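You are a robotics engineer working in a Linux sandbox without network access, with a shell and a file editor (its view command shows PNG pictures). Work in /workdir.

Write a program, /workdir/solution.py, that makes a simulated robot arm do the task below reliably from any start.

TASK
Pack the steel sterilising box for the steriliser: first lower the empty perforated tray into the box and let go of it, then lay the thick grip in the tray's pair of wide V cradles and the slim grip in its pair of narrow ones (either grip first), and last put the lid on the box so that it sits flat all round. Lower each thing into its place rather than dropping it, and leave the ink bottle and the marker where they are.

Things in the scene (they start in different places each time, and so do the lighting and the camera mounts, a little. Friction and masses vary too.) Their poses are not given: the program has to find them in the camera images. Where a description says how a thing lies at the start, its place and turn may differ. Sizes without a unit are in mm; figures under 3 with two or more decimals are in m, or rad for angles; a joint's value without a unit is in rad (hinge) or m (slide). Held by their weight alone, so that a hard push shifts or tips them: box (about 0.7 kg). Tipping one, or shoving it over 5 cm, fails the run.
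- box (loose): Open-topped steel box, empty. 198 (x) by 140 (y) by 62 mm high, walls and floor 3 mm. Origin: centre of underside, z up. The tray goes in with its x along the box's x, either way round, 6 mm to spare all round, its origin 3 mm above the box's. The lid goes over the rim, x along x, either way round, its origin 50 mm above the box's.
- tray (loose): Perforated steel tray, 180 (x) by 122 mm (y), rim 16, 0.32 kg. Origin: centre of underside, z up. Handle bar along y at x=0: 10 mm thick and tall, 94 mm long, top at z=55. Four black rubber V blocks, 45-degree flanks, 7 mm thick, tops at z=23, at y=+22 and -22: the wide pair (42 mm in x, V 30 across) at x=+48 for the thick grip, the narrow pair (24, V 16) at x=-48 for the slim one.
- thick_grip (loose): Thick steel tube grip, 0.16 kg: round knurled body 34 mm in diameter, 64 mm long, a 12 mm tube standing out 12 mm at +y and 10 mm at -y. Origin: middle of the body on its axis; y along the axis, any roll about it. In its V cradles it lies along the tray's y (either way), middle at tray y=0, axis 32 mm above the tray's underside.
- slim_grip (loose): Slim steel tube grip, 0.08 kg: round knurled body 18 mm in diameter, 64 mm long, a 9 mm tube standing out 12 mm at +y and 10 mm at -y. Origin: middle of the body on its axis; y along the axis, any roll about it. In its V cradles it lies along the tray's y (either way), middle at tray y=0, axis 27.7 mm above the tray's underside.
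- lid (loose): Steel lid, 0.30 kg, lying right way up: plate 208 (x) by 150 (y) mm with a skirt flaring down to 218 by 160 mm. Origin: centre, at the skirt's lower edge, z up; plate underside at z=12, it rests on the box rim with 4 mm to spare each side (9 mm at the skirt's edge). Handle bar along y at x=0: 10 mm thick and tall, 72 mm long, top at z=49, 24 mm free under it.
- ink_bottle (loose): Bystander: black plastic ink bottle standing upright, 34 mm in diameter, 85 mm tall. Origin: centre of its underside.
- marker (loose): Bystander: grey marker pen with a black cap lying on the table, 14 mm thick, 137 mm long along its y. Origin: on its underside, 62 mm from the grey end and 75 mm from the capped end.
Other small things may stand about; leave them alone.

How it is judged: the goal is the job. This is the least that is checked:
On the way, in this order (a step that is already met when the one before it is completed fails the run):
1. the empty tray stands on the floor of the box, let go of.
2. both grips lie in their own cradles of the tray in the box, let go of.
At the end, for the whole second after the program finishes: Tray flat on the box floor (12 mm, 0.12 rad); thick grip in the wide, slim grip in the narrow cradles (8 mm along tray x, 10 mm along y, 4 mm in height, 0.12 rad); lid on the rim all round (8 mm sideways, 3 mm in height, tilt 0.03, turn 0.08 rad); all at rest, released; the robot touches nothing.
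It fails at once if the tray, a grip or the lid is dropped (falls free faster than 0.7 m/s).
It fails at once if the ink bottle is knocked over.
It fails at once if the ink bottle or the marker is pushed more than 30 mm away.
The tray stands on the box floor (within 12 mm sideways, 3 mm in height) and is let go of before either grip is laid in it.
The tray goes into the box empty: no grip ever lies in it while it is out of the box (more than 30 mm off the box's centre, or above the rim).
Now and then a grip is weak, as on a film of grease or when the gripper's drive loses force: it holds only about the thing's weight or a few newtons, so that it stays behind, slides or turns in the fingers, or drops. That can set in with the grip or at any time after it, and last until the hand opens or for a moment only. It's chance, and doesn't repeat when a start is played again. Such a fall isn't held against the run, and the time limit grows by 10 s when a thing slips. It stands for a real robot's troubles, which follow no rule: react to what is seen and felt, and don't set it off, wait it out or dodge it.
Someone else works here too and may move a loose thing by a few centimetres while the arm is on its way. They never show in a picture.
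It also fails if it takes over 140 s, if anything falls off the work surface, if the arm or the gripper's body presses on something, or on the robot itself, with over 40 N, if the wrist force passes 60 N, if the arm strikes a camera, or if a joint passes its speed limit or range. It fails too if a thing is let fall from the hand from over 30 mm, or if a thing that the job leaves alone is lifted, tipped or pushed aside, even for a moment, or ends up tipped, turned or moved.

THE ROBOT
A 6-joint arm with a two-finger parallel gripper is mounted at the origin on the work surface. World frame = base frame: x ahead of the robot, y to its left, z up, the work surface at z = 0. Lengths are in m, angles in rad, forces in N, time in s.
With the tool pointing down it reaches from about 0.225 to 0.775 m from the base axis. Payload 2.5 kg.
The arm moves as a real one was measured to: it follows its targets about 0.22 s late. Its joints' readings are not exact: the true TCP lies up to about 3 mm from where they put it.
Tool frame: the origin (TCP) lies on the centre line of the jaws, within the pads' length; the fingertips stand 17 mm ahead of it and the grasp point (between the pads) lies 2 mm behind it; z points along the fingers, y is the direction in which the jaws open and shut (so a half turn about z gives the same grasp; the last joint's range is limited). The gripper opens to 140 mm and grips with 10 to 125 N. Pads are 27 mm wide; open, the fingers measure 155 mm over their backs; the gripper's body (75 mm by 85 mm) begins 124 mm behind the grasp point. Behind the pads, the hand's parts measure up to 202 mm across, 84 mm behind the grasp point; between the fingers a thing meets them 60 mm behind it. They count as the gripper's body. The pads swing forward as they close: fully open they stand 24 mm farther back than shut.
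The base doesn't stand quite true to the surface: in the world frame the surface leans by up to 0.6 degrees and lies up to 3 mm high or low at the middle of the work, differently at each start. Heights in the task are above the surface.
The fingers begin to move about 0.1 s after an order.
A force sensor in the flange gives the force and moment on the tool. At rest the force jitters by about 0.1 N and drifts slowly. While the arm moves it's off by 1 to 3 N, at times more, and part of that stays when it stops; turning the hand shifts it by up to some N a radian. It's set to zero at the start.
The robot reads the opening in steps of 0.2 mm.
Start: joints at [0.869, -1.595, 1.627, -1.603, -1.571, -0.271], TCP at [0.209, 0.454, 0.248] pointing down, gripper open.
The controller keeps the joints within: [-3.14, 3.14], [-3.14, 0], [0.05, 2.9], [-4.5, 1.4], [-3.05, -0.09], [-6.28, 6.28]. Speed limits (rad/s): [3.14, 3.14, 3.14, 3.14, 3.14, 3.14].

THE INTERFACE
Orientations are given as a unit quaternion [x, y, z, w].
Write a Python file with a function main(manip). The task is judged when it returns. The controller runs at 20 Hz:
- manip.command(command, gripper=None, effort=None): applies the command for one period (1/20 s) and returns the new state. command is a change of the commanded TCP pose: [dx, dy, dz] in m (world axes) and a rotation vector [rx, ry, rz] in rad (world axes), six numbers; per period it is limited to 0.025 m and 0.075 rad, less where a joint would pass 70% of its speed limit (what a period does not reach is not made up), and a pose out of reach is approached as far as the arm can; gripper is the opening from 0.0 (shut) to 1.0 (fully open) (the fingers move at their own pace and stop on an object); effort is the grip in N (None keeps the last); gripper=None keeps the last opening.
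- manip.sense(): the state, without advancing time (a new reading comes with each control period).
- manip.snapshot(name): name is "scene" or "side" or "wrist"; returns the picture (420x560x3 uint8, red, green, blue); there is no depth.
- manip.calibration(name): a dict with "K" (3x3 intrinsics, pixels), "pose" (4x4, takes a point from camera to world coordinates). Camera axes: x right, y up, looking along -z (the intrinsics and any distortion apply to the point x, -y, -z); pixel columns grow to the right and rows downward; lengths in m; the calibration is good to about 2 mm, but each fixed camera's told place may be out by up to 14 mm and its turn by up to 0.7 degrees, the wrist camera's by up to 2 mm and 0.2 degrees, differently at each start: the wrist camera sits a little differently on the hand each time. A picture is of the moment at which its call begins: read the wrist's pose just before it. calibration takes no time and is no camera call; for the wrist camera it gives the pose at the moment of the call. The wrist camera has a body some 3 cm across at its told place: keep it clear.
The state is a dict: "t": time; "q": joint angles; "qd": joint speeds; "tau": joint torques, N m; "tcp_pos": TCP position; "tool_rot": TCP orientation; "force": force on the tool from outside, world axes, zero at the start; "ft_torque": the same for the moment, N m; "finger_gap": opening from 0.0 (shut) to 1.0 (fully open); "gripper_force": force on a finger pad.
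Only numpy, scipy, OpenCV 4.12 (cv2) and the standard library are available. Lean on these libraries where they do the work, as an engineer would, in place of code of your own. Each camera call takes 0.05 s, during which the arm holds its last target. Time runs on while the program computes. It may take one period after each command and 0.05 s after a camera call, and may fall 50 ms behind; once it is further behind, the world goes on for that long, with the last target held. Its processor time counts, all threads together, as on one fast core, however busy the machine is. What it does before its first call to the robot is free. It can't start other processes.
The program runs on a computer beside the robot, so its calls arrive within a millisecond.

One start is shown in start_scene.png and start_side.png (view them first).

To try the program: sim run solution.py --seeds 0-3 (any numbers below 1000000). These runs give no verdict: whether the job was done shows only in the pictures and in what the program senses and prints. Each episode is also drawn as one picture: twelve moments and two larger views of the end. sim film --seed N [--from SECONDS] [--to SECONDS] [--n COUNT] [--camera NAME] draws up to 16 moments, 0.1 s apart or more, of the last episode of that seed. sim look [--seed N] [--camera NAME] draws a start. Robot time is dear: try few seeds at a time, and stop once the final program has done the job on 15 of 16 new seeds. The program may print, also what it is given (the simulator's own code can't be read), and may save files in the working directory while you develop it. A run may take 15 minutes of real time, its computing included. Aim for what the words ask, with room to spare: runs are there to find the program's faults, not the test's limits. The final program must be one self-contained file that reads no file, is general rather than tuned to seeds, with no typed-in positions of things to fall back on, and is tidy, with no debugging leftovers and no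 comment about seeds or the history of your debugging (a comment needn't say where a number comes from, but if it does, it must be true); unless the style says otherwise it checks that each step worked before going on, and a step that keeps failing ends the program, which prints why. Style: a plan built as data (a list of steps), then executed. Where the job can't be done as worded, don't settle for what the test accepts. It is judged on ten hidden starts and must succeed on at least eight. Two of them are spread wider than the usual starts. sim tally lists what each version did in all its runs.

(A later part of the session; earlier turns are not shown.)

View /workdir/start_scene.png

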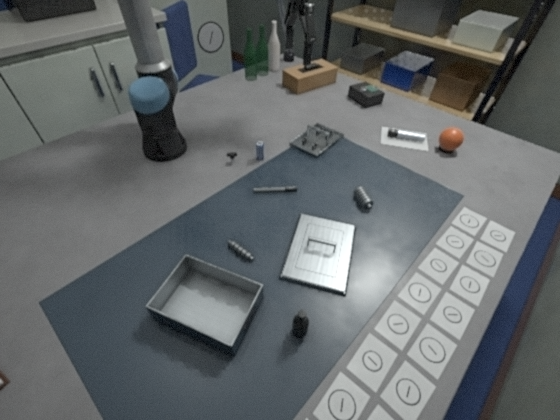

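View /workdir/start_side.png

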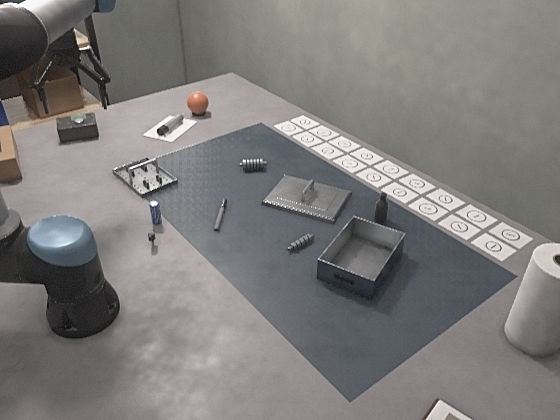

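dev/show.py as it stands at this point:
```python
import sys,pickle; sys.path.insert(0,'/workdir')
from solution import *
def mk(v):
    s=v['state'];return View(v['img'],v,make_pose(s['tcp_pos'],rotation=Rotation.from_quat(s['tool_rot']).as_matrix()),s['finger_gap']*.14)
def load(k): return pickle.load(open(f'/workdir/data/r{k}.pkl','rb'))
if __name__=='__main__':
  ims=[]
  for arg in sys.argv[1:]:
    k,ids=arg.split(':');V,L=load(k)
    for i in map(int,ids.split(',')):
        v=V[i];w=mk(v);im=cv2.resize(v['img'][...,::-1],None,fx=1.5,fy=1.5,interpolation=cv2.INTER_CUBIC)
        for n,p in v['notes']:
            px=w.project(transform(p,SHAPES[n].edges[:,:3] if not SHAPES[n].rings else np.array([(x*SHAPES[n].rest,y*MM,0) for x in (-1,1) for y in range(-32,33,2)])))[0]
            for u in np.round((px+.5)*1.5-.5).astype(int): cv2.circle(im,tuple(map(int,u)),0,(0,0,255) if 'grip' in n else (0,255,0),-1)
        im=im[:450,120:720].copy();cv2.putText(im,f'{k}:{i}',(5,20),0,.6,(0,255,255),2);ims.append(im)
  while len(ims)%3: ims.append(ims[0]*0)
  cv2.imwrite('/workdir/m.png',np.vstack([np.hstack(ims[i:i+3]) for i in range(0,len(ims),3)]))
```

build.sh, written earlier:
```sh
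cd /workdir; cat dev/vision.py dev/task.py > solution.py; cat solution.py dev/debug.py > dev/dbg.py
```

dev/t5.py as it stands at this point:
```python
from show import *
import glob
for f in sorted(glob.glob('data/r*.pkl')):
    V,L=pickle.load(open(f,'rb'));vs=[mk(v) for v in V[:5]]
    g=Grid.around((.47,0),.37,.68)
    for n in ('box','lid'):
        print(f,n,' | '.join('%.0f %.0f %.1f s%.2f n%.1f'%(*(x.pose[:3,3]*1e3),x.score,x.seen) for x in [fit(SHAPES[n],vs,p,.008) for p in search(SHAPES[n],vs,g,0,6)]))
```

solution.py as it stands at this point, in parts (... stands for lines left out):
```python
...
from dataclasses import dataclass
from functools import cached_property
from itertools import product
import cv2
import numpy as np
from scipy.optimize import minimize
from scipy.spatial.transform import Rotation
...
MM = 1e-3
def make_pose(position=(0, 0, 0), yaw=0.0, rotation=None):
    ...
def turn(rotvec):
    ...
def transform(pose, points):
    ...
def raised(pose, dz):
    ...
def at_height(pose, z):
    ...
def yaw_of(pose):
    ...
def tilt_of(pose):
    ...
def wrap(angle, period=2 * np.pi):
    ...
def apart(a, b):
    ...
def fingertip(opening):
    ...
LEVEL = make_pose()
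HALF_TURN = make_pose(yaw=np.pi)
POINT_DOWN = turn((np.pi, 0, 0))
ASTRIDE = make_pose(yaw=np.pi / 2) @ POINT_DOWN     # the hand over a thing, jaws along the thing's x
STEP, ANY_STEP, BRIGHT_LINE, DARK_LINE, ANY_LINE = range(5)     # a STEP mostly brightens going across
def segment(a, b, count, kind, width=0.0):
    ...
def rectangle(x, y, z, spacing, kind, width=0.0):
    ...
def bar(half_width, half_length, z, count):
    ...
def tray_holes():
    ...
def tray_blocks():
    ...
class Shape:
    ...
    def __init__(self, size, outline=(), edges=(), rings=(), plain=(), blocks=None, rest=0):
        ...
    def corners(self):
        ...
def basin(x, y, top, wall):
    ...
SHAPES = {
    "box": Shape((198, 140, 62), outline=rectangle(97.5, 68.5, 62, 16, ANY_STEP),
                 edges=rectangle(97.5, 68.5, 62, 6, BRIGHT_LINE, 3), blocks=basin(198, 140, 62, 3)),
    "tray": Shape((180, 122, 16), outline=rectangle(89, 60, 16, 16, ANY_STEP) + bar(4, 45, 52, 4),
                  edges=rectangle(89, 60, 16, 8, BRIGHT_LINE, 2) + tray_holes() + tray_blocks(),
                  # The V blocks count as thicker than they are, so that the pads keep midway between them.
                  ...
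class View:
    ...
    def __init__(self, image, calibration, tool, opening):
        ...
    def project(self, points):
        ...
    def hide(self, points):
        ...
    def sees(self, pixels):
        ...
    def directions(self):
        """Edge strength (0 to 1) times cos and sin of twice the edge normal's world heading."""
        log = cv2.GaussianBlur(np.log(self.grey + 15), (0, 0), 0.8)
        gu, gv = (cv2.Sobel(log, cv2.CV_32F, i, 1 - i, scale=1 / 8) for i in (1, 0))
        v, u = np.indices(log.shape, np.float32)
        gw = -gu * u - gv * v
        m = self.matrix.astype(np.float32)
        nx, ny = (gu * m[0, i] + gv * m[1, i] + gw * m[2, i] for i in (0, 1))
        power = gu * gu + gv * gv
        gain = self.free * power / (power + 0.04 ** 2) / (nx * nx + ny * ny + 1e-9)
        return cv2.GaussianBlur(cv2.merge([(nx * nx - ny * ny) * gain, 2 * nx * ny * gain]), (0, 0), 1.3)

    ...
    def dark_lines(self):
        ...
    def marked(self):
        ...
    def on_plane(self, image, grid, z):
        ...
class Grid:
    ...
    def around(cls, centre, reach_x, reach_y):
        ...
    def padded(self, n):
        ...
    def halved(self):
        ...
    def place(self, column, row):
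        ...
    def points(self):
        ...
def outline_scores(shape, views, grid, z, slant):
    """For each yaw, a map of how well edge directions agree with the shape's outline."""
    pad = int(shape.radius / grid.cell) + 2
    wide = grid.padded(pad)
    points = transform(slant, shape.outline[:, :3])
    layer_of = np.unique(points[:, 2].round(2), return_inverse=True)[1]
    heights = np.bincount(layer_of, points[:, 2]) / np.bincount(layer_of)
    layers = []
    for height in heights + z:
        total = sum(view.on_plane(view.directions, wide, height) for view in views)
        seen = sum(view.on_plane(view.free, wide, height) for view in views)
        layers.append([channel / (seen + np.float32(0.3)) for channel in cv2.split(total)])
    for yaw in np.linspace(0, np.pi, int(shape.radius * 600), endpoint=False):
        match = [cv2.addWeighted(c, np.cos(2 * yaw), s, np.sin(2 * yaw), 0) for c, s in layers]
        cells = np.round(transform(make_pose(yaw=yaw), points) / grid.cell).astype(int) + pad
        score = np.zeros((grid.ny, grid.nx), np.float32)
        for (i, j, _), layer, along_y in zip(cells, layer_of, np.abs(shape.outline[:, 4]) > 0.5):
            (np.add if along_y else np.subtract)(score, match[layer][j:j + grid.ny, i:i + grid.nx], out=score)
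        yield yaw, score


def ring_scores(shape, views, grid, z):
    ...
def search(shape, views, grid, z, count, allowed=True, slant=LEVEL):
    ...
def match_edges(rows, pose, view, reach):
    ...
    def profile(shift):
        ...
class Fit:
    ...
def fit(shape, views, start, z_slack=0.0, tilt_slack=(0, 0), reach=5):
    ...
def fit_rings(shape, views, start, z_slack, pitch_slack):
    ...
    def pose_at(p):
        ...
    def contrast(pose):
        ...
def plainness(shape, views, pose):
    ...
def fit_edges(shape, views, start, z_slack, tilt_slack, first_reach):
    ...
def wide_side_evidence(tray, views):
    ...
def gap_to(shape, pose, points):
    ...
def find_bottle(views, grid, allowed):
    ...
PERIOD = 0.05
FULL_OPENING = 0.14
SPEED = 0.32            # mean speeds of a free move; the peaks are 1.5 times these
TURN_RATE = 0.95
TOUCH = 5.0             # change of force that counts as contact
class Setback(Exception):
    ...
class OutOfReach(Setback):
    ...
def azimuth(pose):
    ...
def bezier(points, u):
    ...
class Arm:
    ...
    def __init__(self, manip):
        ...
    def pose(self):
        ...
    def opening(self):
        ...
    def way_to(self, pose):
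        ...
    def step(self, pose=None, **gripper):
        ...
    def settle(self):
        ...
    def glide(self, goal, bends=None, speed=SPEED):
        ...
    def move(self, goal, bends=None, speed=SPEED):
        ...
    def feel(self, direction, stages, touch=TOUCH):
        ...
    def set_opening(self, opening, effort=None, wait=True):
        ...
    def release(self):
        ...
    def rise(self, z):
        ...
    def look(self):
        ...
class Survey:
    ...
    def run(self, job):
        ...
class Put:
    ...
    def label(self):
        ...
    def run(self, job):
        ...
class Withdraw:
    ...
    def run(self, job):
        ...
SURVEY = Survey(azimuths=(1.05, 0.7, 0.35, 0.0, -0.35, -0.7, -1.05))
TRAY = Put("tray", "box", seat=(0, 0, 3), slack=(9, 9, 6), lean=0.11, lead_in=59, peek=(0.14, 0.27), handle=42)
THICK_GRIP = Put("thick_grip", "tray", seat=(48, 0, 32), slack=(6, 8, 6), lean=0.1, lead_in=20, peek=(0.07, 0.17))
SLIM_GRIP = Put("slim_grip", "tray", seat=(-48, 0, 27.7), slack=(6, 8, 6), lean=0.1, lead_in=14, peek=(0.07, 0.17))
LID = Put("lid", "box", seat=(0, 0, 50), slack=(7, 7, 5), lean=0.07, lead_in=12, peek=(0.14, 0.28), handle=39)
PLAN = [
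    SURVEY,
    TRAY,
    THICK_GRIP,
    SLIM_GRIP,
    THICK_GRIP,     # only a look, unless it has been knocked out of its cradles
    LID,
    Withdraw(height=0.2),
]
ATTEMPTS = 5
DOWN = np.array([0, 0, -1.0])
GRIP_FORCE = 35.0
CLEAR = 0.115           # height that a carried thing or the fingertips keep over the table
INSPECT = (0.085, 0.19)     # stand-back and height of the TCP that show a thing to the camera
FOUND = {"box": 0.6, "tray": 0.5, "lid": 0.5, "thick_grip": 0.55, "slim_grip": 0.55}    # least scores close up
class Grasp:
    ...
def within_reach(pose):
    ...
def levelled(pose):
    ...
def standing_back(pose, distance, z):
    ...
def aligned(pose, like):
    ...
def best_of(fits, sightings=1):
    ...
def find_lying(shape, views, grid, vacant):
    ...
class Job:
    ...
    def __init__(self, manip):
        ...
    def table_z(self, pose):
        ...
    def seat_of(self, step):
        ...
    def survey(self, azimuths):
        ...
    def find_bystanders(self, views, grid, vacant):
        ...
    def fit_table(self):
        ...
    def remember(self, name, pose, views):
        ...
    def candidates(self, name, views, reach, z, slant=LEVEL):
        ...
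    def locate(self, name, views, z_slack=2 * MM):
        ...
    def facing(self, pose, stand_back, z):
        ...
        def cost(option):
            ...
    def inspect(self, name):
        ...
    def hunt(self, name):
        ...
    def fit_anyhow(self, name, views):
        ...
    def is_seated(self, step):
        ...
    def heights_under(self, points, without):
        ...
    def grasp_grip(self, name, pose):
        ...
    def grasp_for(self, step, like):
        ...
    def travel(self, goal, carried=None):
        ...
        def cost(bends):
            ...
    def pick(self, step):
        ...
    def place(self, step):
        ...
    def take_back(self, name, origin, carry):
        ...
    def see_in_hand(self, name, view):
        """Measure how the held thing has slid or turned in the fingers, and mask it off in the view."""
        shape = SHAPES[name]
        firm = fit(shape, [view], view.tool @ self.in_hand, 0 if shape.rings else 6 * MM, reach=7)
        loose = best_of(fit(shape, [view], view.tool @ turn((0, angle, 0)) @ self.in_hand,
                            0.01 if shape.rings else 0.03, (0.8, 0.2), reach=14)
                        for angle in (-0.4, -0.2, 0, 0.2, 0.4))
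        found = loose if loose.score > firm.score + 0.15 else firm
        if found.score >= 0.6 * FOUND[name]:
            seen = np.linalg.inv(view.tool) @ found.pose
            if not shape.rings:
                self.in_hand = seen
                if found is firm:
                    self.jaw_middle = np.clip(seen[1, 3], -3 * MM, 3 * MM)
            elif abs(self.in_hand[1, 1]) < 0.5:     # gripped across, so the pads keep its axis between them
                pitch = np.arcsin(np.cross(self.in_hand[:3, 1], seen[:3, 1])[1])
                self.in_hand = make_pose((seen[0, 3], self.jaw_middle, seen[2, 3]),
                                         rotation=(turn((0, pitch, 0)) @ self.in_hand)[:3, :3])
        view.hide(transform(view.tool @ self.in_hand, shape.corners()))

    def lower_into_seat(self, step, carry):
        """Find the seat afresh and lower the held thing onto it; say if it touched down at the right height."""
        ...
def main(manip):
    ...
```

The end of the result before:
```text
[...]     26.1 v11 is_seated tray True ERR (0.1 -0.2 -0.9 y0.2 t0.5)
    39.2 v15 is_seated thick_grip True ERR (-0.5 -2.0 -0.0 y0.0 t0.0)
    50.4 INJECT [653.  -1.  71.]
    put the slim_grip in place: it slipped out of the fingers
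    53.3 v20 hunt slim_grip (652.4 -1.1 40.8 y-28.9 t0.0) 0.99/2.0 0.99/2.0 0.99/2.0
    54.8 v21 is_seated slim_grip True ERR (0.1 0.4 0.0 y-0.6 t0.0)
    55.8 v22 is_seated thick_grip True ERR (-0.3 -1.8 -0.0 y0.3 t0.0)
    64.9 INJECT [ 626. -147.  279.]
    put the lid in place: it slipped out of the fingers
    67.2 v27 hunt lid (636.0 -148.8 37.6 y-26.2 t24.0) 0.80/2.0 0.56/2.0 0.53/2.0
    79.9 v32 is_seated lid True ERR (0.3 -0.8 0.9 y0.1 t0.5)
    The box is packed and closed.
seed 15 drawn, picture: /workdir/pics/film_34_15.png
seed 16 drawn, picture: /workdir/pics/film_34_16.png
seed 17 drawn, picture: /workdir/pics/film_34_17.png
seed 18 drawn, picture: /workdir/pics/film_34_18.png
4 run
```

```bash
cd /workdir; cat > dev/t8.py <<'E'
from show import *
import glob
class A:
    target=make_pose((1,1,0))
    def look(s): return s.v.pop(0)
ims=[]
for f in sorted(glob.glob('data/r*.pkl')):
    V,L=pickle.load(open(f,'rb'));n=7 if V[6]['state']['t']<8 else 5
    J=Job.__new__(Job);J.poses={};J.plane=None;J.tray_sense=0;J.arm=A();J.arm.v=[mk(v) for v in V[:n]];J.travel=lambda *a:0
    J.survey(range(n));vs=[mk(v) for v in V[:n]];g=Grid.around((.55,0),.3,.55)
    im=sum(w.on_plane(v['img'][...,::-1]*w.free[...,None].astype(np.float32),g,.01) for v,w in zip(V,vs))/(1e-3+sum(w.on_plane(w.free.astype(np.float32),g,.01) for w in vs))[...,None]
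    im=im.clip(0,255).astype(np.uint8)
    for k,p in J.poses.items():
        c=(transform(p,SHAPES[k].corners()*1.15)[[0,2,6,4],:2]-(g.x,g.y))/g.cell
        cv2.polylines(im,[c.astype(np.int32)],True,{'marker':(0,255,255),'ink_bottle':(0,0,255)}.get(k,(0,255,0)))
    cv2.putText(im,f[6:-4],(2,12),0,.4,(255,255,255));ims.append(im)
while len(ims)%7: ims.append(ims[0]*0)
cv2.imwrite('m.png',cv2.resize(np.vstack([np.hstack(ims[i:i+7]) for i in range(0,len(ims),7)]),None,fx=1.25,fy=1.25))
E
python3 dev/t8.py
```

View /workdir/m.png

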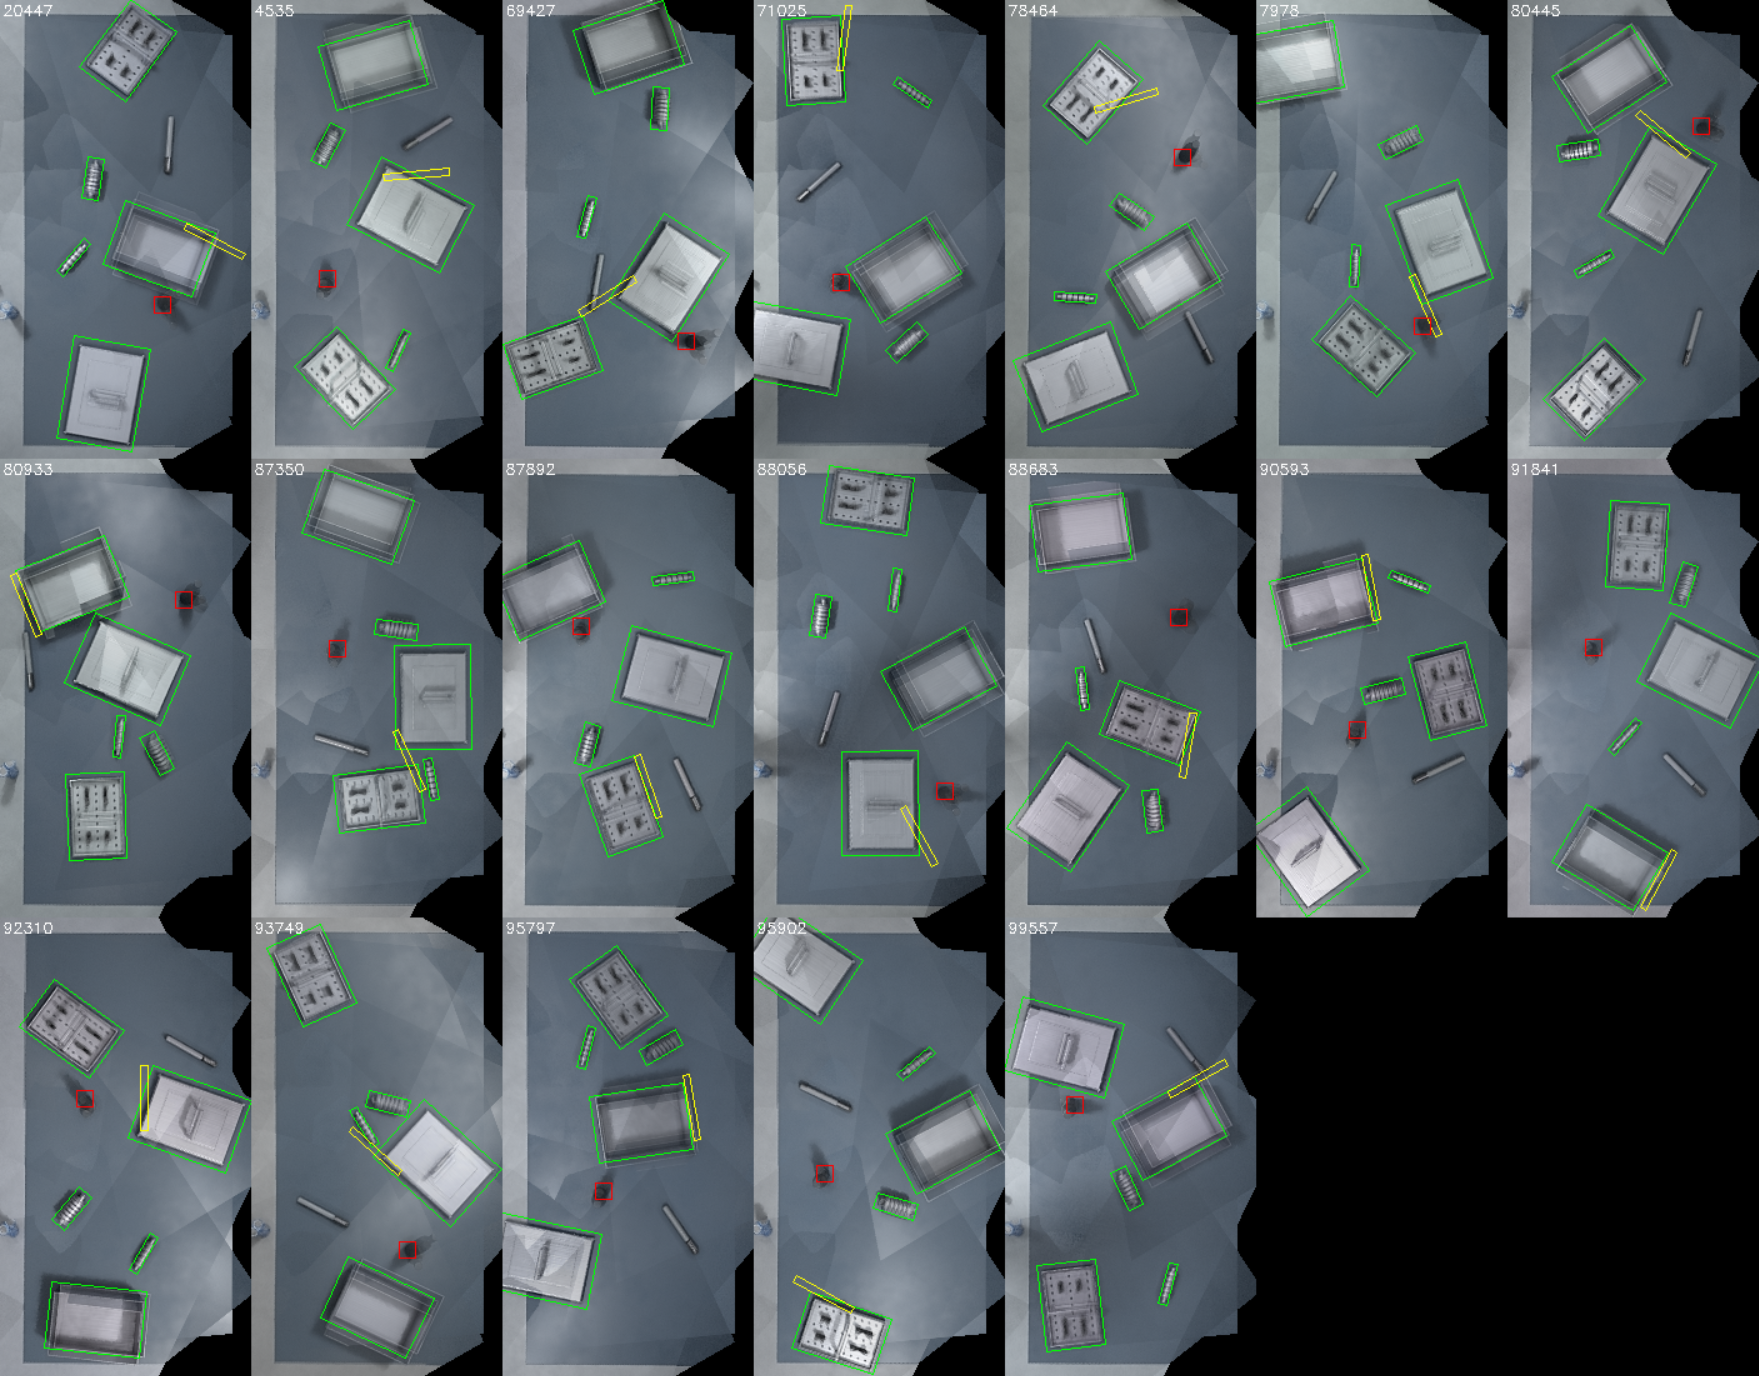

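```bash
cd /workdir; python3 - <<'E'
def rep(a,b):
    global s
    assert a in s,a
    s=s.replace(a,b)
s=open('dev/vision.py').read()
rep("gain = self.free * power","gain = power")
rep("view.on_plane(view.directions, wide, height) for view in views)","view.on_plane(field, wide, height) for view, field in zip(views, fields))")
rep("    layers = []\n","    fields = [cv2.copyTo(view.directions, view.free) for view in views]\n    layers = []\n")
open('dev/vision.py','w').write(s)
s=open('dev/task.py').read()
rep('''                pitch = np.arcsin(np.cross(self.in_hand[:3, 1], seen[:3, 1])[1])
                self.in_hand = make_pose((seen[0, 3], self.jaw_middle, seen[2, 3]),
                                         rotation=(turn((0, pitch, 0)) @ self.in_hand)[:3, :3])
''','''                pitch = np.arcsin(np.cross(self.in_hand[:3, 1], seen[:3, 1])[1])
                # Sliding down the pads looks like a shift along the axis, and is the likelier of the two.
                ray = seen[:3, 3] - transform(np.linalg.inv(view.tool), view.eye)
                slide = (self.in_hand[0, 3] - seen[0, 3]) * ray[2] / ray[0]
                x, _, z = seen[:3, 3] + ray / ray[2] * (slide if 0.01 < slide < 0.03 else 0)
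                self.in_hand = make_pose((x, self.jaw_middle, z), rotation=(turn((0, pitch, 0)) @ self.in_hand)[:3, :3])
''')
open('dev/task.py','w').write(s)
E
sh dev/build.sh; python3 dev/t8.py; python3 -m pyflakes solution.py 2>&1 | head; awk 'length>120{print FNR": "length}' solution.py; sed -n '/^# -* arm/,$p' solution.py
```

View /workdir/m.png

```text
solution.py:860:9: local variable 'shape' is assigned to but never used
# --------------------------------------------------------------------- arm

PERIOD = 0.05
FULL_OPENING = 0.14
SPEED = 0.32            # mean speeds of a free move; the peaks are 1.5 times these
TURN_RATE = 0.95
TOUCH = 5.0             # change of force that counts as contact


class Setback(Exception):
    """Something did not work, but may when tried again."""


class OutOfReach(Setback):
    """The arm did not arrive where it was sent."""


def azimuth(pose):
    return np.arctan2(pose[1, 3], pose[0, 3])


def bezier(points, u):
    weights = np.stack([(1 - u) ** 3, 3 * u * (1 - u) ** 2, 3 * u * u * (1 - u), u ** 3], axis=-1)
    return weights @ np.asarray(points)


class Arm:
    """Smooth and force-guarded moves that stop as soon as a held thing is lost."""

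    def __init__(self, manip):
        self.manip = manip
        self.state = manip.sense()
        self.target = self.pose
        self.held_width = None

    @property
    def pose(self):
        return make_pose(self.state["tcp_pos"], rotation=Rotation.from_quat(self.state["tool_rot"]).as_matrix())

    @property
    def opening(self):
        return self.state["finger_gap"] * FULL_OPENING

    def way_to(self, pose):
        """Shift and rotation vector from the commanded pose to another."""
        return (pose[:3, 3] - self.target[:3, 3],
                Rotation.from_matrix(pose[:3, :3] @ self.target[:3, :3].T).as_rotvec())

    def step(self, pose=None, **gripper):
        pose = self.target if pose is None else pose
        self.state = self.manip.command(np.concatenate(self.way_to(pose)), **gripper)
        self.target = pose
        if self.held_width and self.opening < self.held_width / 2:
            self.held_width = None
            raise Setback("it slipped out of the fingers")

    def settle(self):
        for periods in range(30):
            self.step()
            if periods >= 3 and np.abs(self.state["qd"]).max() < 0.015:
                break

    def glide(self, goal, bends=None, speed=SPEED):
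        """Send a smooth path to goal: straight, or a Bezier curve with these two control points."""
        start = self.target
        shift, rotvec = self.way_to(goal)
        if bends is None:
            bends = start[:3, 3] + shift / 3, goal[:3, 3] - shift / 3
        points = [start[:3, 3], *bends, goal[:3, 3]]
        swing = azimuth(goal) - azimuth(start)
        duration = max(3 * np.linalg.norm(np.diff(points, axis=0), axis=1).max() / speed,
                       np.linalg.norm(rotvec) / TURN_RATE, abs(rotvec[2] - swing) / 1.25, 0.25)
        for u in np.linspace(0, 1, int(duration / PERIOD) + 2)[1:]:
            u = u * u * (3 - 2 * u)
            self.step(make_pose(bezier(points, u), rotation=(turn(rotvec * u) @ start)[:3, :3]))

    def move(self, goal, bends=None, speed=SPEED):
        """Go to goal and come to rest, making up once for what the controller cut off."""
        for _ in range(2):
            self.glide(goal, bends, speed)
            self.settle()
            shift, rotvec = self.way_to(self.pose)
            if np.linalg.norm(shift) < 2 * MM and np.linalg.norm(rotvec) < 0.01:
                return
            self.target, bends = self.pose, None
        raise OutOfReach("the arm cannot get to where it should")

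    def feel(self, direction, stages, touch=TOUCH):
        """Advance through stages of (distance, speed) until something is touched; say if it was."""
        readings = []
        for _ in range(3):
            self.step()
            readings.append(self.state["force"])
        rest = np.mean(readings, axis=0)
        strides = []
        for distance, speed in stages:
            count = int(np.ceil(distance / (speed * PERIOD)))
            strides += [distance / count for _ in range(count)]
        for stride in strides + [0] * 6:
            self.step(make_pose(direction * stride) @ self.target)
            force = self.state["force"] - rest
            if -force @ direction > touch or np.linalg.norm(force) > 2.5 * TOUCH:
                lead = -self.way_to(self.pose)[0] @ direction
                touched = make_pose(-direction * lead) @ self.target
                self.step(make_pose(-direction * min(lead, 0.024 - lead)) @ touched)   # brakes the lagging arm
                self.step(touched)
                return True
        return False

    def set_opening(self, opening, effort=None, wait=True):
        self.step(gripper=opening / FULL_OPENING, effort=effort)
        for periods in range(30 if wait else 0):
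            before = self.opening
            self.step()
            if periods >= 3 and abs(self.opening - before) < 0.3 * MM:
                break

    def release(self):
        width, self.held_width = self.held_width, None
        self.set_opening(width + 12 * MM)

    def rise(self, z):
        if self.target[2, 3] < z:
            self.glide(at_height(self.target, z), speed=0.2)

    def look(self):
        self.state = self.manip.sense()
        calibration = self.manip.calibration("wrist")
        opening = self.held_width + 0.012 if self.held_width else self.opening   # keeps a held thing unmasked
        return View(self.manip.snapshot("wrist"), calibration, self.pose, opening)


# -------------------------------------------------------------------- plan

@dataclass
class Survey:
    """Photograph the table from these azimuths and find everything on it."""
    azimuths: tuple
    label = "survey the table"

    def run(self, job):
        job.survey(self.azimuths)


@dataclass
class Put:
    """Put a thing into its seat in another, and see that it sits there."""
    thing: str
    into: str
    seat: tuple         # the thing's origin in the frame of what it goes into, mm
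    slack: tuple        # how far from there it may be seen afterwards, mm
    lean: float         # how much it may be seen turned; half as much tilted
    lead_in: float      # height over the seat at which a miss would first touch, mm
    peek: tuple         # stand-back and height of the TCP that show the seat past the held thing
    handle: float = 0   # height of the TCP over the origin when it grips the handle bar, mm

    @property
    def label(self):
        return f"put the {self.thing} in place"

    def run(self, job):
        if self.into in job.astray:
            job.inspect(self.into)
        job.inspect(self.thing)
        if not job.is_seated(self):
            job.pick(self)
            job.place(self)
            job.inspect(self.thing)
            if not job.is_seated(self):
                raise Setback("it does not sit in its place")


@dataclass
class Withdraw:
    height: float
    label = "withdraw"

    def run(self, job):
        job.arm.rise(self.height)
        job.arm.settle()


SURVEY = Survey(azimuths=(1.05, 0.7, 0.35, 0.0, -0.35, -0.7, -1.05))
TRAY = Put("tray", "box", seat=(0, 0, 3), slack=(9, 9, 6), lean=0.11, lead_in=59, peek=(0.14, 0.27), handle=42)
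THICK_GRIP = Put("thick_grip", "tray", seat=(48, 0, 32), slack=(6, 8, 6), lean=0.1, lead_in=20, peek=(0.07, 0.17))
SLIM_GRIP = Put("slim_grip", "tray", seat=(-48, 0, 27.7), slack=(6, 8, 6), lean=0.1, lead_in=14, peek=(0.07, 0.17))
LID = Put("lid", "box", seat=(0, 0, 50), slack=(7, 7, 5), lean=0.07, lead_in=12, peek=(0.14, 0.28), handle=39)
PLAN = [
    SURVEY,
    TRAY,
    THICK_GRIP,
    SLIM_GRIP,
    THICK_GRIP,     # only a look, unless it has been knocked out of its cradles
    LID,
    Withdraw(height=0.2),
]
ATTEMPTS = 5


# --------------------------------------------------------------------- job

DOWN = np.array([0, 0, -1.0])
GRIP_FORCE = 35.0
CLEAR = 0.115           # height that a carried thing or the fingertips keep over the table
INSPECT = (0.085, 0.19)     # stand-back and height of the TCP that show a thing to the camera
FOUND = {"box": 0.6, "tray": 0.5, "lid": 0.5, "thick_grip": 0.55, "slim_grip": 0.55}    # least scores close up


@dataclass
class Grasp:
    hand: np.ndarray        # tool pose for closing
    opening: float          # jaws on the way down
    width: float            # jaws when shut on the thing
    floor: float = -1.0     # TCP height at which the fingertips would meet what is under them


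def within_reach(pose):
    """The pose, shifted radially into the ring where the arm moves freely."""
    radius = np.linalg.norm(pose[:2, 3])
    outer = np.interp(pose[2, 3], (0.15, 0.36), (0.79, 0.68))
    return make_pose((*pose[:2, 3] * (np.clip(radius, 0.31, outer) / radius - 1), 0)) @ pose


def levelled(pose):
    return make_pose(pose[:3, 3], yaw_of(pose))


def standing_back(pose, distance, z):
    """The upright hand, jaws along the pose's x, drawn back so that the camera is over the pose."""
    return at_height(levelled(pose), z) @ ASTRIDE @ make_pose((-distance, 0, 0))


def aligned(pose, like):
    """The pose or its half turn, whichever is nearer to another."""
    return pose if pose[:3, 0] @ like[:3, 0] >= 0 else pose @ HALF_TURN


def best_of(fits, sightings=1):
    """The best fit, marking down those seen less often than wanted."""
    return max(fits, key=lambda f: f.score * min(1, f.seen / sightings) ** 0.4)


def find_lying(shape, views, grid, vacant):
    """The best match on the table; one that several views agree on beats a flat look-alike."""
    starts = search(shape, views, grid, shape.rest, 8, vacant)
    return best_of((fit(shape, views, start, 8 * MM) for start in starts), sightings=2.5)


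class Job:
    """What is known of the table, and the skills that the plan's steps are made of."""

    def __init__(self, manip):
        self.arm = Arm(manip)
        self.poses = {}
        self.plane = None
        self.views = []         # the latest pictures of the thing last inspected
        self.in_hand = None     # the held thing's pose in the tool frame
        self.jaw_middle = 0.0   # tool y at which the camera sees the middle of the jaws
        self.astray = set()     # things that were lost from hand or sight and may lie anyhow
        self.tray_sense = 0.0   # gathered evidence for which end of the tray is which

    # ---- finding things

    def table_z(self, pose):
        return self.plane @ (pose[0, 3] - 0.5, pose[1, 3], 1)

    def seat_of(self, step):
        return self.poses[step.into] @ make_pose(np.array(step.seat) * MM)

    def survey(self, azimuths):
        """Find the parts whose poses are not known; the first time, also the bystanders and the table."""
        views = []
        for angle in sorted(azimuths, reverse=bool(azimuth(self.arm.target) > 0)):
            self.travel(make_pose(yaw=angle) @ make_pose((0.48, 0, 0.36)) @ turn((0, -0.1, 0)) @ POINT_DOWN)
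            views.append(self.arm.look())
        grid = Grid.around((0.47, 0), 0.37, 0.68)
        radius = np.linalg.norm(grid.points(), axis=2)
        vacant = (radius > 0.22) & (radius < 0.86)
        for name in FOUND:
            if name not in self.poses:
                found = find_lying(SHAPES[name], views, grid, vacant)
                if found.score < 0.55 * FOUND[name]:
                    raise Setback(f"the {name} is nowhere to be seen")
                self.remember(name, found.pose, views)
            vacant &= gap_to(SHAPES[name], self.poses[name], grid.points()) > 8 * MM
        if self.plane is None:
            self.find_bystanders(views, grid, vacant & (radius < 0.8))
            self.fit_table()

    def find_bystanders(self, views, grid, vacant):
        for name, pose in self.poses.items():
            vacant = vacant & (gap_to(SHAPES[name], pose, grid.points()) > 0.02)
            for view in views:
                view.hide(transform(pose, SHAPES[name].corners()))
        self.poses["marker"] = find_lying(SHAPES["marker"], views, grid, vacant).pose
        self.poses["ink_bottle"] = find_bottle(views, grid, vacant)

    def fit_table(self):
        """Fit a nearly level plane to the things' heights, and set them all on it."""
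        x, y, z = np.transpose([raised(self.poses[name], -SHAPES[name].rest)[:3, 3] for name in FOUND])
        terms = np.stack([x - 0.5, y, np.ones_like(x)])
        self.plane = np.linalg.solve(terms @ terms.T + np.diag([0.08, 0.08, 0.3]), terms @ z)
        for name, pose in self.poses.items():
            self.poses[name] = at_height(pose, self.table_z(pose) + SHAPES[name].rest)

    def remember(self, name, pose, views):
        if name in self.poses:
            pose = aligned(pose, self.poses[name])
        if name == "tray":
            sense = self.tray_sense + wide_side_evidence(pose, views)
            pose = pose if sense >= 0 else pose @ HALF_TURN
            self.tray_sense = min(abs(sense), 0.3)
        self.poses[name] = pose

    def candidates(self, name, views, reach, z, slant=LEVEL):
        """Poses near a thing's last place that look like it; one grip is not sought on the other."""
        grid = Grid.around(self.poses[name][:2, 3], reach, reach)
        allowed = True
        for other, shape in SHAPES.items():
            if other != name and shape.rings and SHAPES[name].rings:
                allowed = gap_to(shape, self.poses[other], grid.points()) > 0
        return search(SHAPES[name], views, grid, z, 3, allowed, slant)

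    def locate(self, name, views, z_slack=2 * MM):
        """Find a thing at or within some centimetres of where it was last; say if it is there."""
        shape, last = SHAPES[name], self.poses[name]
        found = best_of(fit(shape, views, start, 0 if shape.rings else z_slack)
                        for start in [last] + self.candidates(name, views, 0.08, last[2, 3]))
        if found.score < FOUND[name] or found.seen < 0.25:
            return False
        self.remember(name, found.pose, views)
        return True

    def facing(self, pose, stand_back, z):
        """The pose or its half turn, whichever suits the arm better for looking at it."""
        def cost(option):
            hand = standing_back(option, stand_back, z)
            spin = wrap(yaw_of(hand) - yaw_of(self.arm.target))
            last_joint = self.arm.state["q"][5] + azimuth(hand) - azimuth(self.arm.target) - spin
            return abs(spin) + 80 * apart(hand, within_reach(hand)) + 5 * max(0, abs(last_joint) - 3)
        return min((pose, pose @ HALF_TURN), key=cost)

    def inspect(self, name):
        """Take a close look at a thing, hunting for it if it is not where it was."""
        self.arm.rise(CLEAR + 0.02)
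        self.arm.set_opening(FULL_OPENING, wait=False)
        for _ in range(3):
            if name in self.astray:
                self.hunt(name)
            expected = self.facing(self.poses[name], *INSPECT)
            self.travel(within_reach(raised(standing_back(expected, *INSPECT), expected[2, 3])))
            self.views = [self.arm.look()]
            self.astray.discard(name)
            if not self.locate(name, self.views):
                self.astray.add(name)
            elif apart(self.poses[name], expected) < 0.02:
                return
        raise Setback(f"the {name} cannot be made out")

    def hunt(self, name):
        """Look from two sides for a thing that may lie on anything at any slant; failing that, survey again."""
        shape, last = SHAPES[name], self.poses[name]
        above = within_reach(standing_back(self.facing(last, 0.08, 0.29), 0.08, 0.29))
        views = []
        for aside in (-0.06, 0.06):
            self.travel(within_reach(above @ make_pose((0, aside, 0))))
            views.append(self.arm.look())
        found = self.fit_anyhow(name, views)
        if found.score >= 0.85 * FOUND[name]:
            self.remember(name, found.pose, views)
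            return
        del self.poses[name]
        try:
            SURVEY.run(self)
        finally:
            self.poses.setdefault(name, last)

    def fit_anyhow(self, name, views):
        """The best fit of a thing that lies on the table, on another thing, or leaning on one."""
        shape = SHAPES[name]
        table = self.table_z(self.poses[name])
        ways = [(height, LEVEL) for height in (0, 0.025, 0.055)]
        pitches = (0, -0.4, 0.4) if shape.rings else (0,)
        if not shape.rings:
            for axis, sign, height in product((0, 1), (-1, 1), (0.012, 0.024, 0.036, 0.048)):
                angle = sign * np.arcsin(2 * height / shape.size[1 - axis])
                ways.append((height, turn(np.eye(3)[axis] * angle)))
        slack = (1.0, 0 if shape.rings else 1.0)
        found = Fit(self.poses[name], 0.0, 0.0)
        for height, slant in ways:
            for start, pitch in product(self.candidates(name, views, 0.2, table + shape.rest + height, slant), pitches):
                trial = fit(shape, views, start @ turn((pitch, 0, 0)), 0.06, slack, reach=7)
                if trial.pose[2, 3] > table + shape.rest - 8 * MM:
                    found = best_of((found, trial), sightings=2)
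            if found.score > 0.8 and not shape.rings:
                break
        level = fit(shape, views, levelled(found.pose), 0.06)
        return level if level.score > 0.95 * found.score and tilt_of(found.pose) < 0.15 else found

    def is_seated(self, step):
        """Whether the latest pictures show the step's thing in its seat."""
        shape, pose = SHAPES[step.thing], self.poses[step.thing]
        if apart(pose, self.poses[step.into]) > 0.12:
            return False
        if step.thing == "lid":     # it hides the box, and its tilt shows well only from two places
            asides = [self.arm.target @ make_pose((0, side * 0.12, 0), -side * 0.2) for side in (-1, 1)]
            self.arm.move(within_reach(min(asides, key=lambda hand: apart(hand, within_reach(hand)))))
            self.views.append(self.arm.look())
        elif not self.locate(step.into, self.views):
            return False
        if not shape.rings:
            pose = self.poses[step.thing] = fit(shape, self.views, pose, 0.02, (0.1, 0.1)).pose
        seat = self.seat_of(step)
        error = np.linalg.inv(seat) @ aligned(pose, seat)
        seated = (np.all(np.abs(error[:3, 3]) < np.array(step.slack) * MM)
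                  and abs(yaw_of(error)) < step.lean and tilt_of(error) < step.lean / 2)
        if seated:
            self.poses[step.thing] = at_height(levelled(pose), seat[2, 3])
        return seated

    # ---- choosing grasps

    def heights_under(self, points, without):
        """Height of the known things at or beside each point (x, y), leaving one thing out."""
        heights = np.full(points.shape[:-1], self.table_z(self.poses[without]))
        for name, pose in self.poses.items():
            if name != without and apart(pose, self.poses[without]) < SHAPES[name].radius + 0.12:
                x, y = np.moveaxis((points - pose[:2, 3]) @ levelled(pose)[:2, :2], -1, 0)
                for bx, by, length_x, length_y, top in SHAPES[name].blocks:
                    over = (np.abs(x - bx) < length_x / 2 + 2 * MM) & (np.abs(y - by) < length_y / 2 + 2 * MM)
                    heights[over] = np.maximum(heights[over], pose[2, 3] + top)
        return heights

    def grasp_grip(self, name, pose):
        """The most central grasp of a grip that has room for both fingers: across it, or else end to end."""
        radius = SHAPES[name].rest
        # A finger from below, mm: along the pad, outward from its face, and above its tip.
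        finger = np.array([(x, y, 0) for x in np.linspace(-13.5, 13.5, 7) for y in (0, 4, 8)]
                          + [(x, y, 30 + 2 * y) for x in (-18, 0, 18) for y in (12, 16)]
                          + [(x, y, max(64, 2 * y - 10)) for x in (-18, 0, 18) for y in (25, 35, 45)]) * MM
        options = []
        for yaw, width, shifts in ((0, 2 * radius, range(0, 23, 2)), (np.pi / 2, 86 * MM, (0, 4, 8))):
            for shift in {sign * size * MM for size in shifts for sign in (-1, 1)}:
                hand = levelled(pose) @ make_pose(yaw=yaw) @ ASTRIDE @ make_pose((shift, 0, 0))
                gaps = np.array([3, 7, 11]) * MM
                floors = []
                for side in (-1, 1):
                    swept = [transform(hand, (finger + (0, width / 2 + gap, 0)) * (1, side, 0))[:, :2]
                             for gap in (0, *gaps)]
                    under = (self.heights_under(np.array(swept), name) - finger[:, 2]).max(axis=1)
                    floors.append(np.maximum.accumulate(under)[1:])
                axis_z = pose[2, 3] + pose[2, 1] * (hand[:2, 3] - pose[:2, 3]) @ pose[:2, 1]
                for i, j in product(range(len(gaps)), repeat=2):
                    floor, opening = max(floors[0][i], floors[1][j]), width + gaps[i] + gaps[j]
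                    z = deepest = axis_z - 11 * MM + fingertip(opening)
                    if floor > pose[2, 3] - radius + 3.5 * MM:     # not a bed to feel for, but a thing to stay above
                        z = max(z, floor + 2 * MM + fingertip(width))
                    if z - fingertip(width) < axis_z - 2 * MM:
                        cost = yaw / 40 + abs(shift) / 2 - gaps[i] - gaps[j] + 3 * (z - deepest)
                        closing = at_height(hand @ make_pose((0, (gaps[j] - gaps[i]) / 2, 0)), z)
                        options.append((cost, Grasp(closing, opening, width, floor + fingertip(opening))))
        if not options:
            raise Setback("there is no room for the fingers beside it")
        return min(options, key=lambda option: option[0])[1]

    def grasp_for(self, step, like):
        pose = aligned(self.poses[step.thing], like)
        if not step.handle:
            return self.grasp_grip(step.thing, pose)
        hand = pose @ make_pose((0, 0, step.handle * MM)) @ ASTRIDE
        wrist = transform(hand, (0, 0, -0.4))
        if tilt_of(hand) > 0.8 or np.linalg.norm(wrist[:2]) < 0.22:
            raise Setback("its handle leans out of the arm's reach")
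        return Grasp(hand, opening=34 * MM, width=10 * MM)

    # ---- moving things

    def travel(self, goal, carried=None):
        """Go to goal round the robot's base, and keep what is carried from passing over other things."""
        start, end = self.arm.target[:3, 3], goal[:3, 3]
        third = (end - start) / 3
        aside = np.array([-third[1], third[0], 0])

        def cost(bends):
            path = bezier([start, *bends, end], np.linspace(0, 1, 25))[:, :2]
            radius = np.linalg.norm(path, axis=1)
            toll = 1 + 300 * (0.36 - radius).clip(0) + 300 * (radius - 0.7).clip(0)
            for name, pose in self.poses.items() if carried else ():
                if name != carried:
                    overlap = (SHAPES[carried].radius - gap_to(SHAPES[name], pose, path)) / 0.05
                    toll += (1 if name in FOUND else 6) * overlap.clip(0, 1)
            return np.linalg.norm(np.diff(path, axis=0), axis=1) @ toll[1:]

        self.arm.move(goal, min(((start + third + a * aside, end - third + b * aside)
                                 for a, b in product(np.linspace(-1.5, 1.5, 7), repeat=2)), key=cost))

    def pick(self, step):
        """Look once more from just above the thing, go down and grip it."""
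        arm, name = self.arm, step.thing
        like = arm.target @ np.linalg.inv(ASTRIDE)
        for other in () if step.handle else ("box", "lid"):     # neighbours that the fingers must miss
            if gap_to(SHAPES[other], self.poses[other], self.poses[name][:2, 3]) < 0.08:
                self.locate(other, self.views, 0)
        for _ in range(3):
            expected = self.poses[name]
            grasp = self.grasp_for(step, like)
            back = make_pose((0, 0, -max(0.07, CLEAR - grasp.hand[2, 3])))
            arm.set_opening(grasp.opening, wait=False)
            arm.move(grasp.hand @ back)
            if not self.locate(name, [arm.look()], 0):
                raise Setback("it is no longer under the hand")
            if apart(self.poses[name], expected) < 5 * MM:
                break
        else:
            raise Setback("it does not lie still")
        hand = aligned(self.poses[name], expected) @ np.linalg.inv(expected) @ grasp.hand
        creep = max(0, grasp.floor + 6 * MM - hand[2, 3])
        arm.glide(hand @ back)
        if arm.feel(hand[:3, 2], [(-back[2, 3] - creep - 0.01, 0.07), (0.01, 0.03)]):
            raise Setback("the fingers were stopped short of it")
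        if creep and arm.feel(DOWN, [(creep, 0.005)], touch=2.0):
            self.poses[name] = raised(self.poses[name], arm.target[2, 3] - grasp.floor)
            arm.move(raised(arm.target, MM + fingertip(grasp.width) - fingertip(grasp.opening)))
        arm.set_opening(0, GRIP_FORCE)
        if not -5.5 * MM < arm.opening - grasp.width < 0.3 * MM:    # the pads give by a few mm
            arm.set_opening(grasp.opening)
            raise Setback("the fingers did not close on it")
        arm.held_width = grasp.width
        self.in_hand = np.linalg.inv(arm.target) @ aligned(self.poses[name], like)
        self.in_hand[1, 3] = self.jaw_middle

    def place(self, step):
        """Carry the held thing to its seat and let go when it rests there; failing that, take it back."""
        arm, name = self.arm, step.thing
        origin = arm.target
        carry = CLEAR + self.in_hand[2, 3] + SHAPES[name].rest
        self.astray.add(name)
        try:
            arm.glide(raised(origin, 0.02), speed=0.06)
            if tilt_of(origin) > 0.1:
                arm.rise(carry)
                arm.glide(levelled(arm.target) @ POINT_DOWN)
            try:
                seated = any(self.lower_into_seat(step, carry) for _ in range(2))
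            except OutOfReach:
                seated = False
            if not seated:
                self.take_back(name, origin, carry)
        finally:
            self.poses[name] = arm.pose @ self.in_hand
            if name == "tray":
                self.tray_sense = 0.0
        arm.release()
        if not seated:
            raise Setback("it would not go in, and was put back")
        self.poses[name] = at_height(levelled(self.poses[name]), self.seat_of(step)[2, 3])
        self.astray.discard(name)

    def take_back(self, name, origin, carry):
        self.arm.rise(carry)
        self.travel(at_height(origin, carry), name)
        self.arm.move(raised(origin, 0.035), speed=0.12)
        self.arm.feel(DOWN, [(0.028, 0.025), (0.012, 0.008)])

    def see_in_hand(self, name, view):
        """Measure how the held thing has slid or turned in the fingers, and mask it off in the view."""
        shape = SHAPES[name]
        firm = fit(shape, [view], view.tool @ self.in_hand, 0 if shape.rings else 6 * MM, reach=7)
        loose = best_of(fit(shape, [view], view.tool @ turn((0, angle, 0)) @ self.in_hand,
                            0.01 if shape.rings else 0.03, (0.8, 0.2), reach=14)
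                        for angle in (-0.4, -0.2, 0, 0.2, 0.4))
        found = loose if loose.score > firm.score + 0.15 else firm
        if found.score >= 0.6 * FOUND[name]:
            seen = np.linalg.inv(view.tool) @ found.pose
            if not shape.rings:
                self.in_hand = seen
                if found is firm:
                    self.jaw_middle = np.clip(seen[1, 3], -3 * MM, 3 * MM)
            elif abs(self.in_hand[1, 1]) < 0.5:     # gripped across, so the pads keep its axis between them
                pitch = np.arcsin(np.cross(self.in_hand[:3, 1], seen[:3, 1])[1])
                # Sliding down the pads looks like a shift along the axis, and is the likelier of the two.
                ray = seen[:3, 3] - transform(np.linalg.inv(view.tool), view.eye)
                slide = (self.in_hand[0, 3] - seen[0, 3]) * ray[2] / ray[0]
                x, _, z = seen[:3, 3] + ray / ray[2] * (slide if 0.01 < slide < 0.03 else 0)
                self.in_hand = make_pose((x, self.jaw_middle, z), rotation=(turn((0, pitch, 0)) @ self.in_hand)[:3, :3])
        view.hide(transform(view.tool @ self.in_hand, shape.corners()))

    def lower_into_seat(self, step, carry):
        """Find the seat afresh and lower the held thing onto it; say if it touched down at the right height."""
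        arm = self.arm
        arm.rise(carry)
        for _ in range(3):
            expected = self.facing(self.seat_of(step), *step.peek)
            self.travel(within_reach(standing_back(expected, *step.peek)), step.thing)
            view = arm.look()
            self.see_in_hand(step.thing, view)
            if self.locate(step.into, [view], 0) and apart(self.seat_of(step), expected) < 0.015:
                break
        else:
            self.astray.add(step.into)
            return False
        self.astray.discard(step.into)
        goal = aligned(self.seat_of(step), expected) @ np.linalg.inv(self.in_hand)
        if tilt_of(goal) > 0.45:
            return False
        arm.glide(at_height(goal, carry))
        drop = (step.lead_in + 9) * MM
        arm.move(raised(goal, drop), speed=0.12)
        touched = arm.feel(DOWN, [(drop - 6 * MM, 0.025), (16 * MM, 0.01)])
        early = 16 * MM if SHAPES[step.thing].rings else 7 * MM     # a grip can slide down the pads unseen
        return touched and arm.target[2, 3] < goal[2, 3] + early


def main(manip):
    job = Job(manip)
    for step in PLAN:
        for _ in range(ATTEMPTS):
            try:
                step.run(job)
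                break
            except Setback as setback:
                print(f"{step.label}: {setback}")
                if job.arm.held_width:
                    print("Stopped: there is no safe way to set down what the hand holds.")
                    return
        else:
            print(f"Stopped: could not {step.label} in {ATTEMPTS} attempts.")
            return
    print("The box is packed and closed.")
```

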